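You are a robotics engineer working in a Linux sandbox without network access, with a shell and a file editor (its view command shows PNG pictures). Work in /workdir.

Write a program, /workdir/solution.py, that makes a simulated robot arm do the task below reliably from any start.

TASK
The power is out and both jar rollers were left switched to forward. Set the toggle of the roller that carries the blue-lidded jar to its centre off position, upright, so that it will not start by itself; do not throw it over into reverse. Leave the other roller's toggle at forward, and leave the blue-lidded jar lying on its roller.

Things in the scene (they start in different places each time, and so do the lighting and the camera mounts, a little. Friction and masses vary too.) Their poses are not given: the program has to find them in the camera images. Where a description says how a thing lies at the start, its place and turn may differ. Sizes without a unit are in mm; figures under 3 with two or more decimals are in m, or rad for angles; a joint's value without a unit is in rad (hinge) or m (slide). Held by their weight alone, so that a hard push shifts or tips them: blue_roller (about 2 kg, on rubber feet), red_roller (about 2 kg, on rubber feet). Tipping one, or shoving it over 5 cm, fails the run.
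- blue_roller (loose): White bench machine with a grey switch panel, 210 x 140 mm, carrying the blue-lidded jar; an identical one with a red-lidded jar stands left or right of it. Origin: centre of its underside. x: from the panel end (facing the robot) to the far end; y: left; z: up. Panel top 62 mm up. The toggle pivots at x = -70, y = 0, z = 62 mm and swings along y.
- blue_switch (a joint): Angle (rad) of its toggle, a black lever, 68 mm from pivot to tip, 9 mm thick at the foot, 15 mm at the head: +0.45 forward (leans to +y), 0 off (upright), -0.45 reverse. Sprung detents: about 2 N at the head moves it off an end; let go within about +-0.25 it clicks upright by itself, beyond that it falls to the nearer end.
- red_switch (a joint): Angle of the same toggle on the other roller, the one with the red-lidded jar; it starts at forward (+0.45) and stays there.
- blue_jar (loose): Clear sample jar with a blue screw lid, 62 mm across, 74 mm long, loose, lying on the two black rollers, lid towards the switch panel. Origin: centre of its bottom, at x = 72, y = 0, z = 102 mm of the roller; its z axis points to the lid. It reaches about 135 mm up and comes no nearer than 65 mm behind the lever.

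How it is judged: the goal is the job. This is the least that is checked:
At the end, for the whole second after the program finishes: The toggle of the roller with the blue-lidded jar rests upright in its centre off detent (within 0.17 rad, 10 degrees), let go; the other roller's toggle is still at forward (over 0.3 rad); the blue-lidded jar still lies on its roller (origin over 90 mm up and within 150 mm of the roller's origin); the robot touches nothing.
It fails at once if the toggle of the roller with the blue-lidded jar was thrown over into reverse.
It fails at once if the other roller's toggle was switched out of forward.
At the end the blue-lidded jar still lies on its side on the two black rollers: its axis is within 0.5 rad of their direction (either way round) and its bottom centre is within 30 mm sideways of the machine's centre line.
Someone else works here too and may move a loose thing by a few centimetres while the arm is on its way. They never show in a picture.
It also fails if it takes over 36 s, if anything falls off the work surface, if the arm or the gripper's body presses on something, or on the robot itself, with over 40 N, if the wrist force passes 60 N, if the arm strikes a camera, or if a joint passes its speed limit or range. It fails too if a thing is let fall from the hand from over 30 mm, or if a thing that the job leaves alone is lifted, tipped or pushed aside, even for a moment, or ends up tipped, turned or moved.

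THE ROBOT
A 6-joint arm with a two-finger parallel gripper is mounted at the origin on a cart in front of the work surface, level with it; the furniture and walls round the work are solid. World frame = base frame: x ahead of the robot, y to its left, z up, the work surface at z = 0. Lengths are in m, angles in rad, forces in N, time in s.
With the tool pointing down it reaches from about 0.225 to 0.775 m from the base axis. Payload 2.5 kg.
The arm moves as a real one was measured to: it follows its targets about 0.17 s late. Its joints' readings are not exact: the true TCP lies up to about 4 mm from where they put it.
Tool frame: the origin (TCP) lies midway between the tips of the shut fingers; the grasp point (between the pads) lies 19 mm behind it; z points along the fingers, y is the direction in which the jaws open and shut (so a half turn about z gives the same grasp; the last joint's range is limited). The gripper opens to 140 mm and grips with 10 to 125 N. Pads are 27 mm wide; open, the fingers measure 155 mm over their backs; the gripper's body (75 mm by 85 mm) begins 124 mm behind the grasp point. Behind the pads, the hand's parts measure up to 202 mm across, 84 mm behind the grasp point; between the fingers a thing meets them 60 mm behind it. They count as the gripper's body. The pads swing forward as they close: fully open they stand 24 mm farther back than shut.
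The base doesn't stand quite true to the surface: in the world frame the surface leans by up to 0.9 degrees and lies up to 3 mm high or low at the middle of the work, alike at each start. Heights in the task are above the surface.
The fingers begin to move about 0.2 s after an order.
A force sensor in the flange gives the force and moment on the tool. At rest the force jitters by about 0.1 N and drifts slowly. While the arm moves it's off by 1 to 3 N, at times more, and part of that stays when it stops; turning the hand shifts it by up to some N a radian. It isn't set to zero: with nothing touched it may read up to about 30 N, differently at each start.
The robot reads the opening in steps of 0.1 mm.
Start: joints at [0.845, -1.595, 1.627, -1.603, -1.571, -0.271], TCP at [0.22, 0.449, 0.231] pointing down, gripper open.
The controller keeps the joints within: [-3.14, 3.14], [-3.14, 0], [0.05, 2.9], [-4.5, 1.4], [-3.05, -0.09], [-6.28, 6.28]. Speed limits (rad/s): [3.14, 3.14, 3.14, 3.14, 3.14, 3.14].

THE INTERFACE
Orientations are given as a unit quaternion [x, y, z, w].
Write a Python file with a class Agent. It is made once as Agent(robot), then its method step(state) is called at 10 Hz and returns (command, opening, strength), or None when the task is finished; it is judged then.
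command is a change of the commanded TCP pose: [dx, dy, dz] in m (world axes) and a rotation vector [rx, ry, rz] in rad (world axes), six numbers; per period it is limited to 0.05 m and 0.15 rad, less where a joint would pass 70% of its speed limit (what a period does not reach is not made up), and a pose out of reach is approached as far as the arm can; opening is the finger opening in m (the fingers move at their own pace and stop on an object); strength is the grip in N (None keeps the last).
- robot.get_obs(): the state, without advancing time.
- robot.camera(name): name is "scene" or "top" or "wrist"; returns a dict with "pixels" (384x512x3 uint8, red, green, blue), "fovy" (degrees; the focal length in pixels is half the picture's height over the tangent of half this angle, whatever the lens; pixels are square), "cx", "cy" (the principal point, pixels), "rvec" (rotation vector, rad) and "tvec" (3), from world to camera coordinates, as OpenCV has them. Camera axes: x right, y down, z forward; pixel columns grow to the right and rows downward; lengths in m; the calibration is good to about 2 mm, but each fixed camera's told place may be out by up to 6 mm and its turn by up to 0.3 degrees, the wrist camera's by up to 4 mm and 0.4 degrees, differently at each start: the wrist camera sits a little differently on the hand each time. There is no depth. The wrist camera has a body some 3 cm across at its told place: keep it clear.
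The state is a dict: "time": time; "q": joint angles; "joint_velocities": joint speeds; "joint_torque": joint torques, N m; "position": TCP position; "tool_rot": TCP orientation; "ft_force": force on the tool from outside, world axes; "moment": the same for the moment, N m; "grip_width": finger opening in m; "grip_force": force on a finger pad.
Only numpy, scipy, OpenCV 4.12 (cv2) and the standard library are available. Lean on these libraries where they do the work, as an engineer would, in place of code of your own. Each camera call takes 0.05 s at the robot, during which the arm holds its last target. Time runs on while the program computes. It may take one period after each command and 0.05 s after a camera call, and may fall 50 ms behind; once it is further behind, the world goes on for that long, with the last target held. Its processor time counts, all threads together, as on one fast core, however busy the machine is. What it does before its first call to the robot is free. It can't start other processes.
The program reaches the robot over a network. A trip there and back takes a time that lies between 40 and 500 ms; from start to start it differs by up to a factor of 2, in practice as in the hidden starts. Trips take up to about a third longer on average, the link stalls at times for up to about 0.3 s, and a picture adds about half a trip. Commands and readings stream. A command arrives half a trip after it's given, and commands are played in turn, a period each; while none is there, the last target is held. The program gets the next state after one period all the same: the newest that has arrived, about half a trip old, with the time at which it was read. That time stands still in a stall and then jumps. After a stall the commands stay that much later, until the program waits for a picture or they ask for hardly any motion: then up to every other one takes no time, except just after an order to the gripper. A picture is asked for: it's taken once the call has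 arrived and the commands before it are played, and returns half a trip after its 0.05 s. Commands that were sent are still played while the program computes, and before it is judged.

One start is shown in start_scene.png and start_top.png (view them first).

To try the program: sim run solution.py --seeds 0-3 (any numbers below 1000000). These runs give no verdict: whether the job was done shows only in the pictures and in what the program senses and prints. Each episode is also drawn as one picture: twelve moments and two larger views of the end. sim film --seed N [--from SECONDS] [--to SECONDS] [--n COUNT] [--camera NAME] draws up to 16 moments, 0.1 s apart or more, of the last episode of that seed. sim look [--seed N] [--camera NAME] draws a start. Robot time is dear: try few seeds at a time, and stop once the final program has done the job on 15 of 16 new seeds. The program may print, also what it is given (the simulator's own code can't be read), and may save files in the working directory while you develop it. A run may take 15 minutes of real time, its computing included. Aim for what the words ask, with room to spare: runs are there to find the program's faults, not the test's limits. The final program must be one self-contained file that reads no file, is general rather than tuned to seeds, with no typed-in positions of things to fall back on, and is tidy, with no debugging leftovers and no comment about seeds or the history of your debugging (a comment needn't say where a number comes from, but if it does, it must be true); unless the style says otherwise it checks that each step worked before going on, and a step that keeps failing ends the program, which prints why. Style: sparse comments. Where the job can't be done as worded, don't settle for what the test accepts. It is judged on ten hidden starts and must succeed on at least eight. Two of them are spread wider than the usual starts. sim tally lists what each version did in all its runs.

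View /workdir/start_scene.png

View /workdir/start_top.png

```bash
cd /workdir; ls -la; sim --help; sim run --help; sim look --help; sim film --help; nproc; python3 -c "import cv2,scipy;print(cv2.__version__,scipy.__version__)"
```

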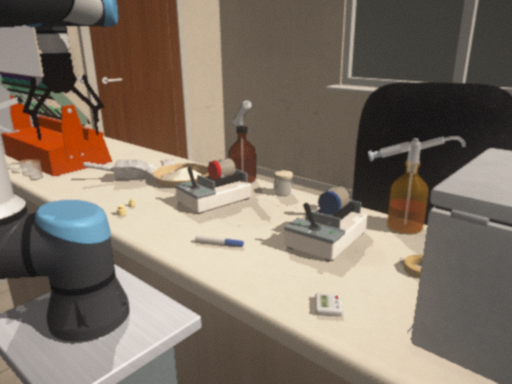

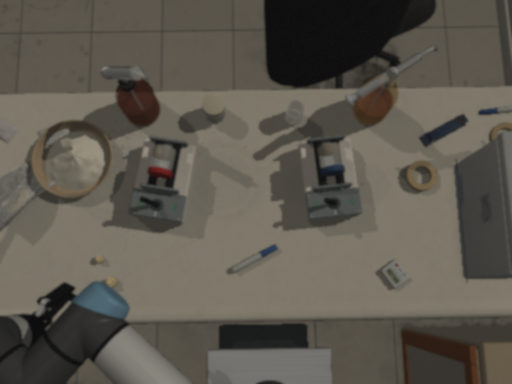

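```text
total 492
drwxr-xr-x  3 agent agent   4096 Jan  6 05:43 .
drwxr-xr-x 23 root  root    4096 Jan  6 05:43 ..
drwxr-xr-x  2 agent agent   4096 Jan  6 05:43 pics
-rw-r--r--  1 agent agent 299655 Jan  1  1970 start_scene.png
-rw-r--r--  1 agent agent 187266 Jan  1  1970 start_top.png
usage: sim [-h] {run,look,film,tally} ...

positional arguments:
  {run,look,film,tally}

options:
  -h, --help            show this help message and exit
usage: sim run [-h] [--seeds SEEDS] [--film] program

positional arguments:
  program

options:
  -h, --help     show this help message and exit
  --seeds SEEDS
  --film
usage: sim look [-h] [--seed SEED] [--camera CAMERA]

options:
  -h, --help       show this help message and exit
  --seed SEED
  --camera CAMERA
usage: sim film [-h] [--seed SEED] [--from START] [--to STOP] [--n N]
                [--camera CAMERA]

options:
  -h, --help       show this help message and exit
  --seed SEED
  --from START
  --to STOP
  --n N
  --camera CAMERA
4
4.12.0 1.16.1
```

```bash
cd /workdir; for s in 0 1 2 3 4 5; do sim look --seed $s --camera top; done; sim look --seed 0 --camera wrist; sim look --seed 1; ls -la pics
```

```text
picture: /workdir/pics/look_1.png
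picture: /workdir/pics/look_2.png
picture: /workdir/pics/look_3.png
picture: /workdir/pics/look_4.png
picture: /workdir/pics/look_5.png
picture: /workdir/pics/look_6.png
picture: /workdir/pics/look_7.png
picture: /workdir/pics/look_8.png
total 1704
drwxr-xr-x 2 agent agent   4096 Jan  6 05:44 .
drwxr-xr-x 3 agent agent   4096 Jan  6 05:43 ..
-rw-r--r-- 1 agent agent 189993 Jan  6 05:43 look_1.png
-rw-r--r-- 1 agent agent 185565 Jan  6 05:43 look_2.png
-rw-r--r-- 1 agent agent 194647 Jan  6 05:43 look_3.png
-rw-r--r-- 1 agent agent 187015 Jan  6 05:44 look_4.png
-rw-r--r-- 1 agent agent 189441 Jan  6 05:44 look_5.png
-rw-r--r-- 1 agent agent 187894 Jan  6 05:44 look_6.png
-rw-r--r-- 1 agent agent 287731 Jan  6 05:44 look_7.png
-rw-r--r-- 1 agent agent 297431 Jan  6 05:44 look_8.png
```

```bash
cd /workdir; python3 -c "
import cv2,numpy as np
I=[cv2.imread(f'pics/look_{i}.png') for i in range(1,9)]
print([i.shape for i in I])
cv2.imwrite('m.png',np.vstack([np.hstack(I[:3]),np.hstack(I[3:6]),np.hstack(I[6:]+[I[0]*0])]))"
```

View /workdir/m.png

```text
[(384, 512, 3), (384, 512, 3), (384, 512, 3), (384, 512, 3), (384, 512, 3), (384, 512, 3), (384, 512, 3), (384, 512, 3)]
```

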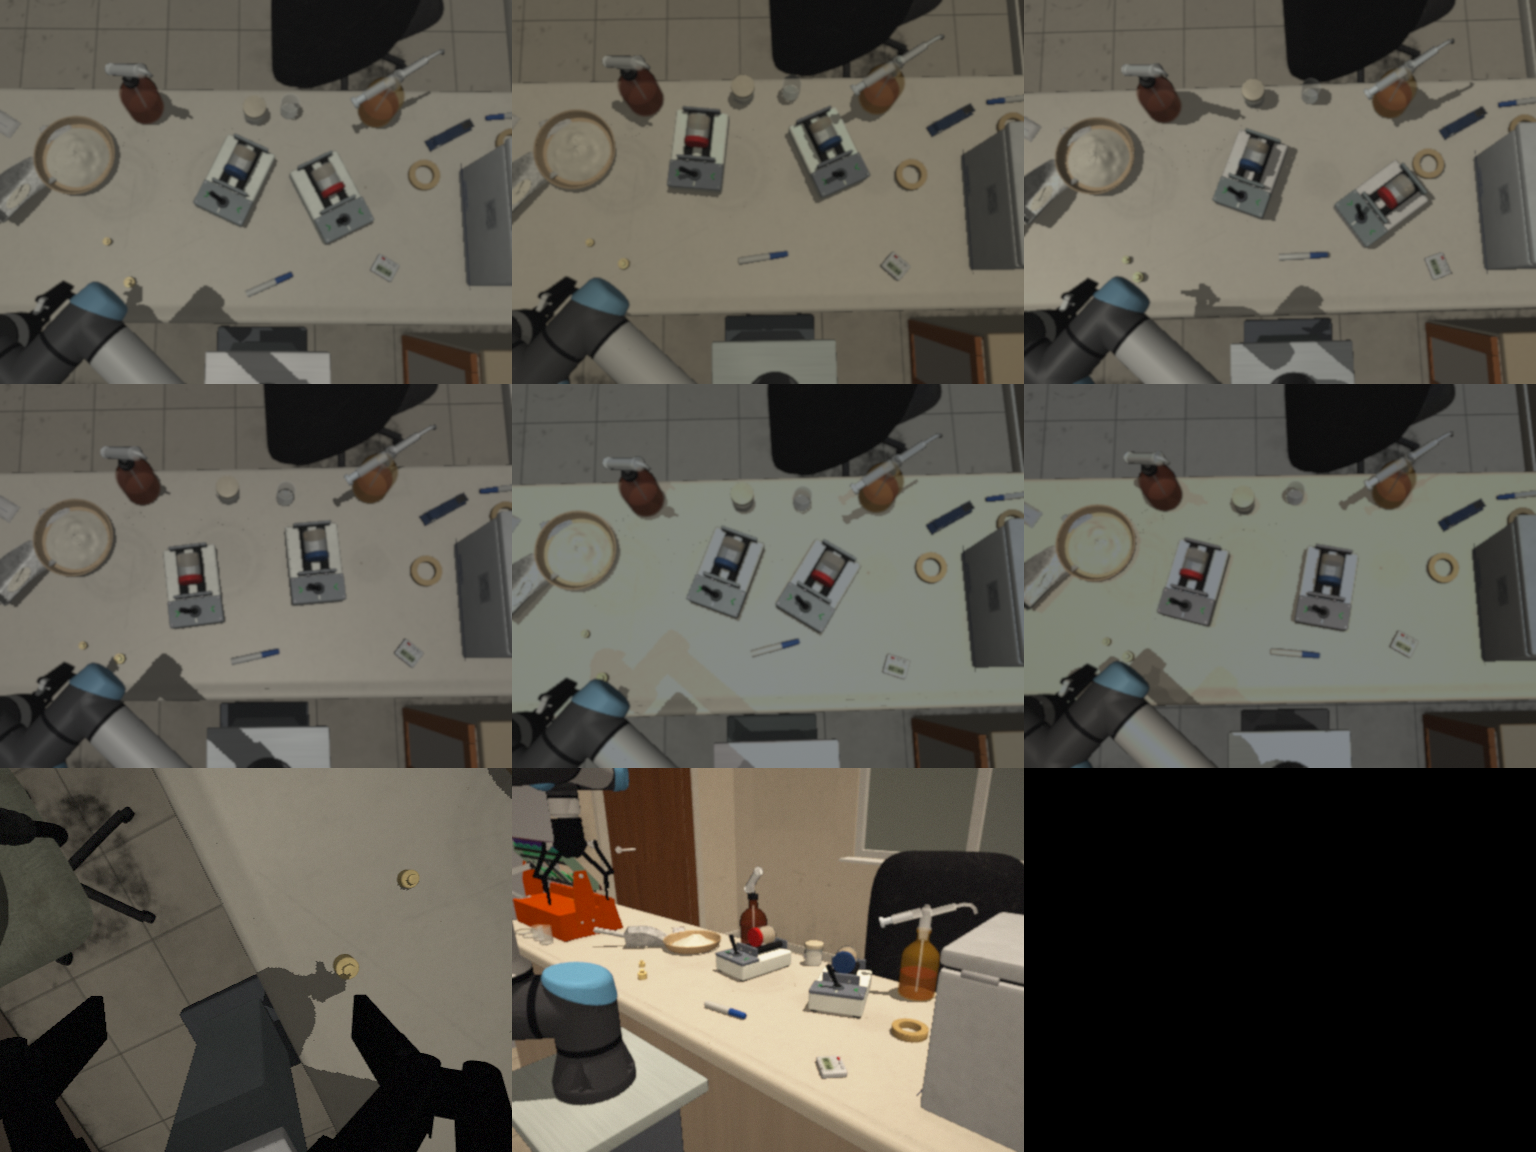

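```bash
cd /workdir; mkdir -p d; cat > probe.py <<'E'
import numpy as np, pickle, cv2
from scipy.spatial.transform import Rotation as R
class Agent:
    def __init__(s, robot): s.r=robot
    def step(s, st):
        print(st)
        out={}
        for n in ('top','scene','wrist'):
            c=s.r.camera(n); out[n]=c
            Rc=R.from_rotvec(c['rvec']).as_matrix(); p=-Rc.T@np.array(c['tvec'])
            print(n,{k:v for k,v in c.items() if k!='pixels'},p,Rc.round(3), s.r.get_obs()['time'])
        Rt=R.from_quat(st['tool_rot']).as_matrix()
        print(Rt.round(3), Rt.T@(p-st['position']), (Rt.T@Rc.T).round(3))
        pickle.dump(out,open('d/probe.pkl','wb'))
        return None
E
sim run probe.py --seeds 0
```

```text
seed 0: ran (1.77 s)
  peaks (forces smoothed over 0.04 s; joint_speed as a share of its limit): {'wrist_N': 0.02, 'joint_speed': 0.0}
  printed:
    {'time': 0.0, 'q': array([ 0.844704, -1.5945  ,  1.6272  , -1.6035  , -1.5708  , -0.271308]), 'joint_velocities': array([ 3.81770511e-04, -1.57128789e-04, -4.73751636e-05, -1.03364157e-03,
           -1.45122691e-04, -7.86816356e-05]), 'joint_torque': array([ 1.57705546e-01, -2.29339541e+01, -2.36841106e+01, -2.66864754e+00,
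           -1.45909434e-02,  1.59306713e-02]), 'position': array([0.21963748, 0.44918574, 0.23119886]), 'tool_rot': array([8.48312611e-01, 5.29495716e-01, 2.28100420e-06, 1.24227120e-06]), 'ft_force': array([ 3.23529288,  5.62669748, -9.38698347]), 'moment': array([ 0.13251802, -0.17787414, -0.05965561]), 'grip_force': 0.0, 'grip_width': 0.14003000000000002}
    top {'fovy': 40.50970251752163, 'cx': 253.16469726973892, 'cy': 197.74211626400609, 'rvec': array([ 2.12458288, -2.11944619,  0.19767615]), 'tvec': array([0.03736427, 0.54507269, 1.30346183])} [0.29207346 0.03566475 1.38236543] [[ 0.003 -1.    -0.002]
     [-0.982 -0.002 -0.187]
     [ 0.187  0.002 -0.982]] 0.1167
    scene {'fovy': 48.24373665474412, 'cx': 255.93395899349488, 'cy': 194.93328330395445, 'rvec': array([ 1.77319723, -0.82159043,  0.53632068]), 'tvec': array([-0.33166189,  0.22633378,  0.86080859])} [-0.31888448 -0.74551535  0.49470959] [[ 0.662 -0.748 -0.031]
     [-0.273 -0.203 -0.94 ]
     [ 0.698  0.631 -0.339]] 0.2667
    wrist {'fovy': 54.330000803391535, 'cx': 251.9449957564763, 'cy': 191.3369150249192, 'rvec': array([-2.8290062 ,  0.65256805,  0.07810596]), 'tvec': array([-0.01606308,  0.45347971,  0.58308817])} [0.26820229 0.51513645 0.45672274] [[ 0.899 -0.438  0.001]
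     [-0.425 -0.872  0.241]
     [-0.104 -0.217 -0.971]] 0.4333
    [[ 0.439  0.898  0.   ]
     [ 0.898 -0.439  0.   ]
     [ 0.     0.    -1.   ]] [ 0.08058076  0.01465943 -0.2255236 ] [[ 0.002 -0.971 -0.241]
     [ 1.     0.001  0.001]
     [-0.001 -0.241  0.971]]
1 run
```

```bash
cd /workdir; cat > probe.py <<'E'
import numpy as np, pickle, cv2
from scipy.spatial.transform import Rotation as R
def down(y): return R.from_euler('z',y)*R.from_euler('x',np.pi)
class Agent:
    def __init__(s, robot): s.r=robot; s.g=None
    def step(s, st):
        s.st=st
        if s.g is None:
            s.p=st['position'].copy(); s.R=R.from_quat(st['tool_rot']); s.g=s.run()
        return next(s.g,None)
    def go(s,p,y,n,o=.14):
        d=np.array(p)-s.p; r=(down(y)*s.R.inv()).as_rotvec()
        u=np.diff((1-np.cos(np.linspace(0,np.pi,n+1)))/2)
        for k in u: yield np.r_[d*k,r*k],o,None
        s.p=np.array(p); s.R=down(y)
        for k in range(7): yield np.zeros(6),o,None
    def run(s):
        out=[s.r.camera('top')]
        for p,y,n,o in [((.22,.449,.33),1.1,6,.14),((.49,.09,.30),-.45,20,.14),((.49,.09,.21),-.45,8,.11),((.49,.09,.21),-.45,8,.03),((.49,.09,.30),-.45,8,.11),((.46,-.13,.24),.5,12,.11)]:
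            yield from s.go(p,y,n,o)
            out.append(s.r.camera('wrist')); print(s.st['time'],s.st['position'],s.st['ft_force'],s.st['grip_width'])
        pickle.dump(out,open('d/probe.pkl','wb'))
E
python3 -c "
import pickle,numpy as np,cv2
from scipy.spatial.transform import Rotation as R
c=pickle.load(open('d/probe.pkl','rb'))['top']
Rc=R.from_rotvec(c['rvec']).as_matrix(); p=-Rc.T@c['tvec']; f=192/np.tan(np.radians(c['fovy']/2))
for u,v,z in [(224,203,.062),(343,220,.062),(238,172,.11),(333,190,.11),(142,105,.1),(380,108,.1),(465,200,.25),(256,90,0)]:
  d=Rc.T@[(u-c['cx'])/f,(v-c['cy'])/f,1]; print(p+d*(z-p[2])/d[2])
cv2.imwrite('m.png',cv2.resize(c['pixels'][110:260,170:400,::-1],None,fx=6,fy=6,interpolation=cv2.INTER_CUBIC))
"
```

View /workdir/m.png

```text
[0.52899035 0.11382214 0.062     ]
[ 0.48544394 -0.19160143  0.062     ]
[0.59959861 0.07682908 0.11      ]
[ 0.55395337 -0.16063175  0.11      ]
[0.78031902 0.32798508 0.1       ]
[ 0.77330474 -0.2896445   0.1       ]
[ 0.50320775 -0.4303277   0.25      ]
[0.86349219 0.03161733 0.        ]
```

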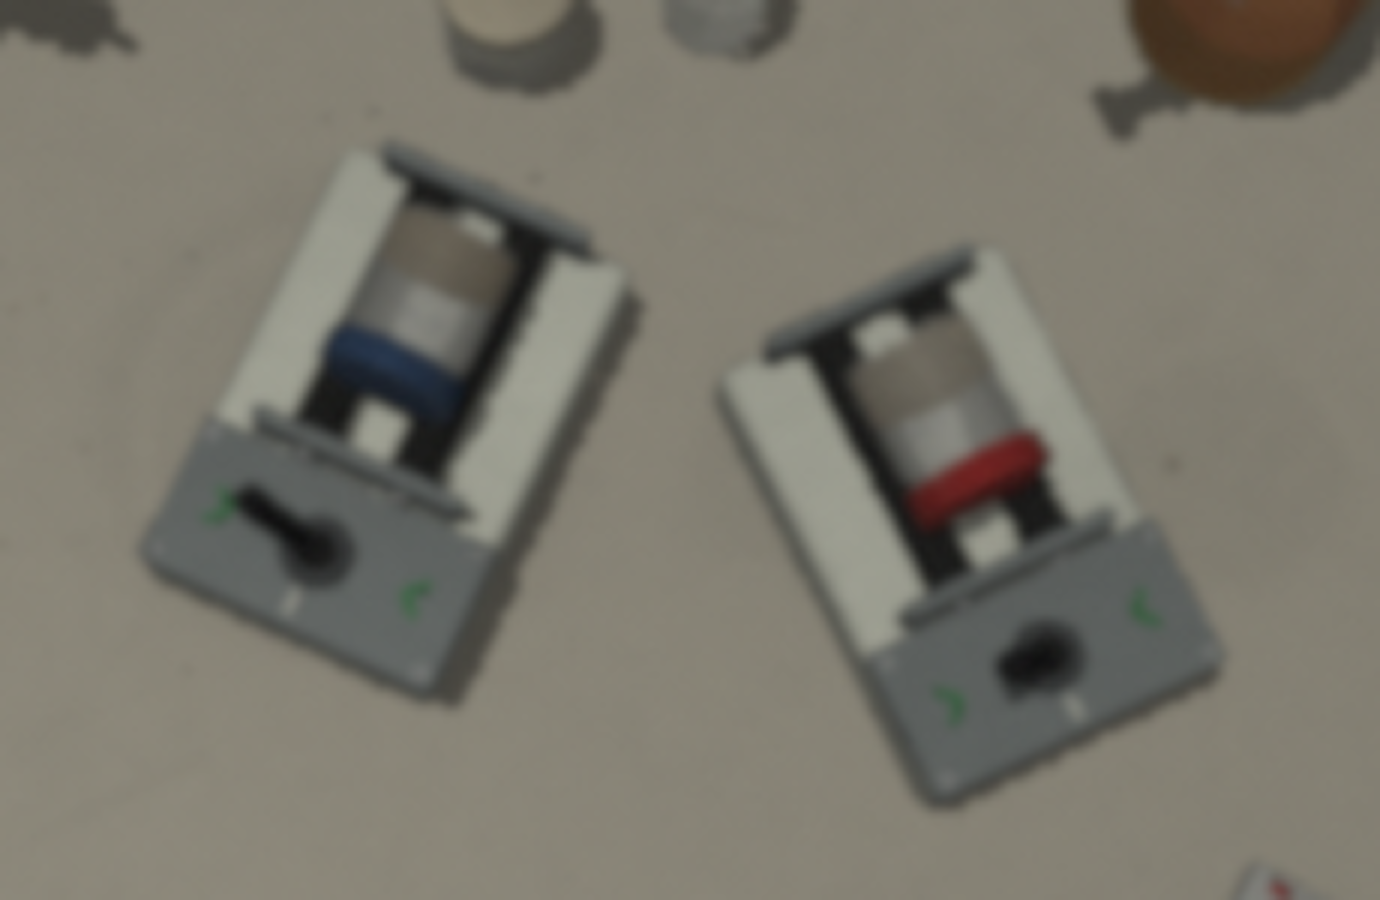

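```bash
cd /workdir; sed -i 's/(.49,.09,.30),-.45,20/(.529,.114,.30),-.45,20/; s/(.49,.09,.21)/(.529,.114,.19)/g; s/(.49,.09,.30)/(.529,.114,.24)/; s/(.46,-.13,.24)/(.485,-.19,.24)/' probe.py; sim run probe.py --seeds 0; python3 -c "
import pickle,numpy as np,cv2
o=[c['pixels'][:,:,::-1] for c in pickle.load(open('d/probe.pkl','rb'))]
cv2.imwrite('m.png',np.vstack([np.hstack(o[1:4]),np.hstack(o[4:7])]))"
```

View /workdir/m.png

```text
seed 0: ran (12.8 s)
  peaks (forces smoothed over 0.04 s; joint_speed as a share of its limit): {'wrist_N': 1.3, 'joint_speed': 0.62}
  printed:
    1.4167 [0.22000551 0.44899944 0.32998569] [ 3.56169874  5.91732236 -9.89635096] 0.14003000000000002
    4.275 [0.52899573 0.11400494 0.29999646] [ 6.91055101  0.12461385 -9.30604714] 0.14003000000000002
    5.9417 [0.52900007 0.11399435 0.1900091 ] [ 7.31049157 -0.56754274 -9.67722276] 0.11
    7.6083 [0.52900156 0.11400059 0.19000097] [ 7.37891908 -0.51985718 -9.35479504] 0.03003
    9.2583 [0.52900033 0.11400064 0.23999805] [ 6.87640317 -0.64109775 -9.99381895] 0.11
    11.325 [ 0.48500383 -0.18998784  0.23999656] [  5.53362803   4.73936082 -10.36420824] 0.11
seed 0 drawn, picture: /workdir/pics/film_2_0.png
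1 run
```

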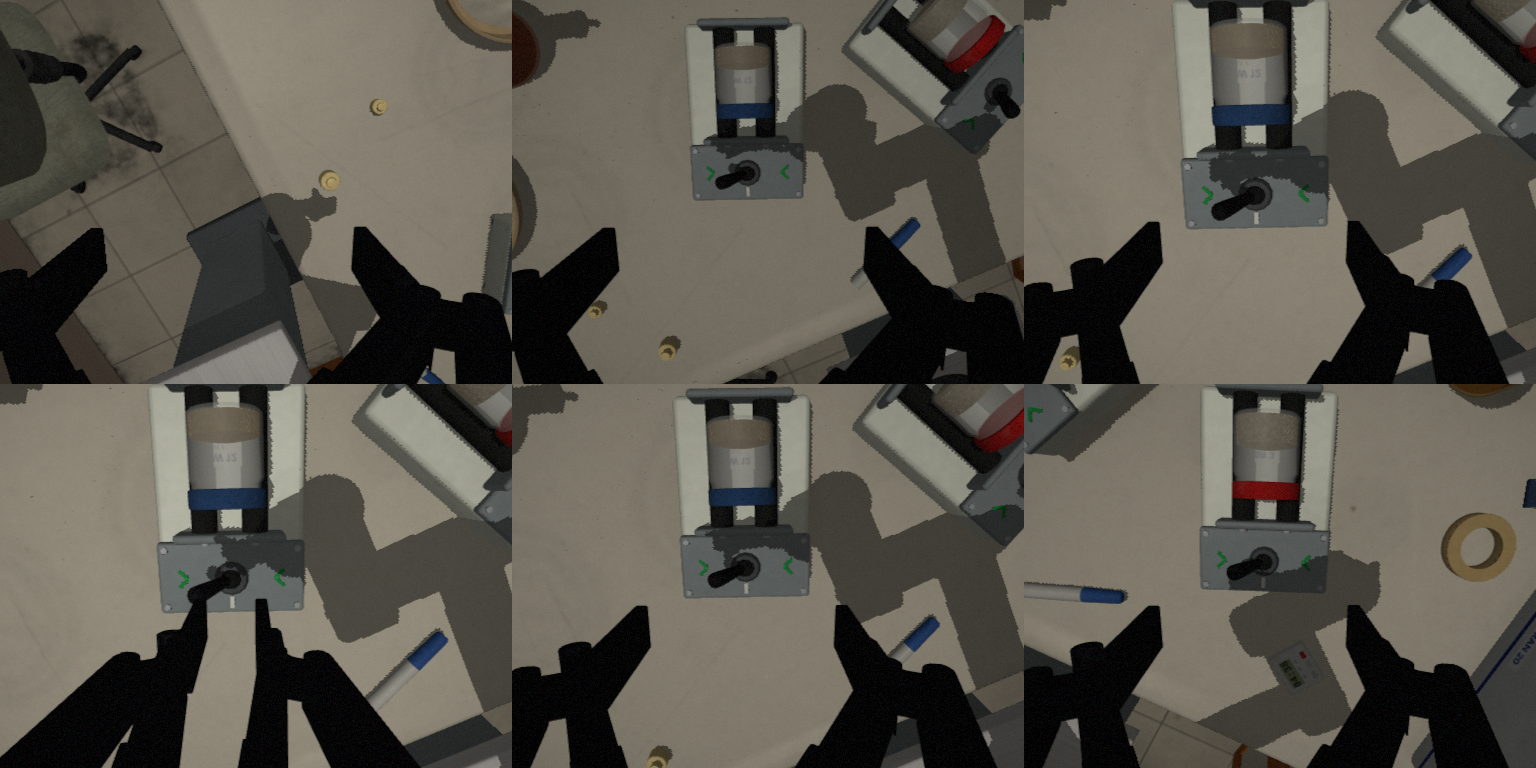

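```bash
cd /workdir; cp d/probe.pkl d/probe0.pkl; cat > rect.py <<'E'
import pickle,numpy as np,cv2
from scipy.spatial.transform import Rotation as R
def K(c):
    f=192/np.tan(np.radians(c['fovy']/2)); return np.array([[f,0,c['cx']],[0,f,c['cy']],[0,0,1]])
def back(c,u,v,z):
    Rc=R.from_rotvec(c['rvec']).as_matrix(); p=-Rc.T@c['tvec']; d=Rc.T@np.linalg.solve(K(c),[u,v,1]); return p+d*(z-p[2])/d[2]
def rect(c,x,y,yaw,z=.062,s=.00033):
    a,b=np.meshgrid(np.arange(.2,-.06,-s),np.arange(.085,-.085,-s),indexing='ij')
    P=np.stack([x+a*np.cos(yaw)-b*np.sin(yaw),y+a*np.sin(yaw)+b*np.cos(yaw),z+0*a],-1)
    uv=cv2.projectPoints(P.reshape(-1,3),c['rvec'],c['tvec'],K(c),None)[0].reshape(*a.shape,2).astype('f')
    return cv2.remap(c['pixels'],uv,None,cv2.INTER_CUBIC)[:,:,::-1]
if __name__=='__main__':
  o=pickle.load(open('d/probe0.pkl','rb'))
  for c in o[2:]:
    I=c['pixels'].astype('f'); g=(I[...,1]-np.maximum(I[...,0],I[...,2]))/(I[...,1]+10)
    n,l,st,ce=cv2.connectedComponentsWithStats((g>.2).astype('u1'))
    P=[back(c,*ce[i],.062) for i in range(1,n) if st[i,4]>8]
    print(np.round(P,4)[:,:2].tolist(), st[1:,4][st[1:,4]>8], np.linalg.norm(P[-1]-P[-2]),(P[-1]+P[-2])/2)
  cv2.imwrite('m.png',np.hstack([rect(o[i],.529,.114,-.45) for i in (0,2,3)])*1.5)
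E
python3 rect.py
```

View /workdir/m.png

```text
[[0.5046, -0.2284], [0.4604, -0.1488], [0.5033, 0.0809], [0.5424, 0.1661]] [15 61 54 55] 0.09371740199297449 [0.52286027 0.12347468 0.062     ]
[[0.5028, 0.08], [0.5419, 0.1656]] [93 97] 0.09413301139708109 [0.5223547  0.12281467 0.062     ]
[[0.5027, 0.08], [0.5419, 0.1657]] [90 98] 0.0942154588540654 [0.52230068 0.12282167 0.062     ]
[[0.4601, -0.1501], [0.5031, 0.0805], [0.5421, 0.1657]] [84 74 73] 0.09370681766025886 [0.52257102 0.12311429 0.062     ]
[[0.5055, 0.0825], [0.4619, -0.1513], [0.5037, -0.2346]] [104  70  68] 0.09323896705354566 [ 0.48283009 -0.19294953  0.062     ]
[ WARN:0@0.434] global loadsave.cpp:1063 imwrite_ Unsupported depth image for selected encoder is fallbacked to CV_8U.
```

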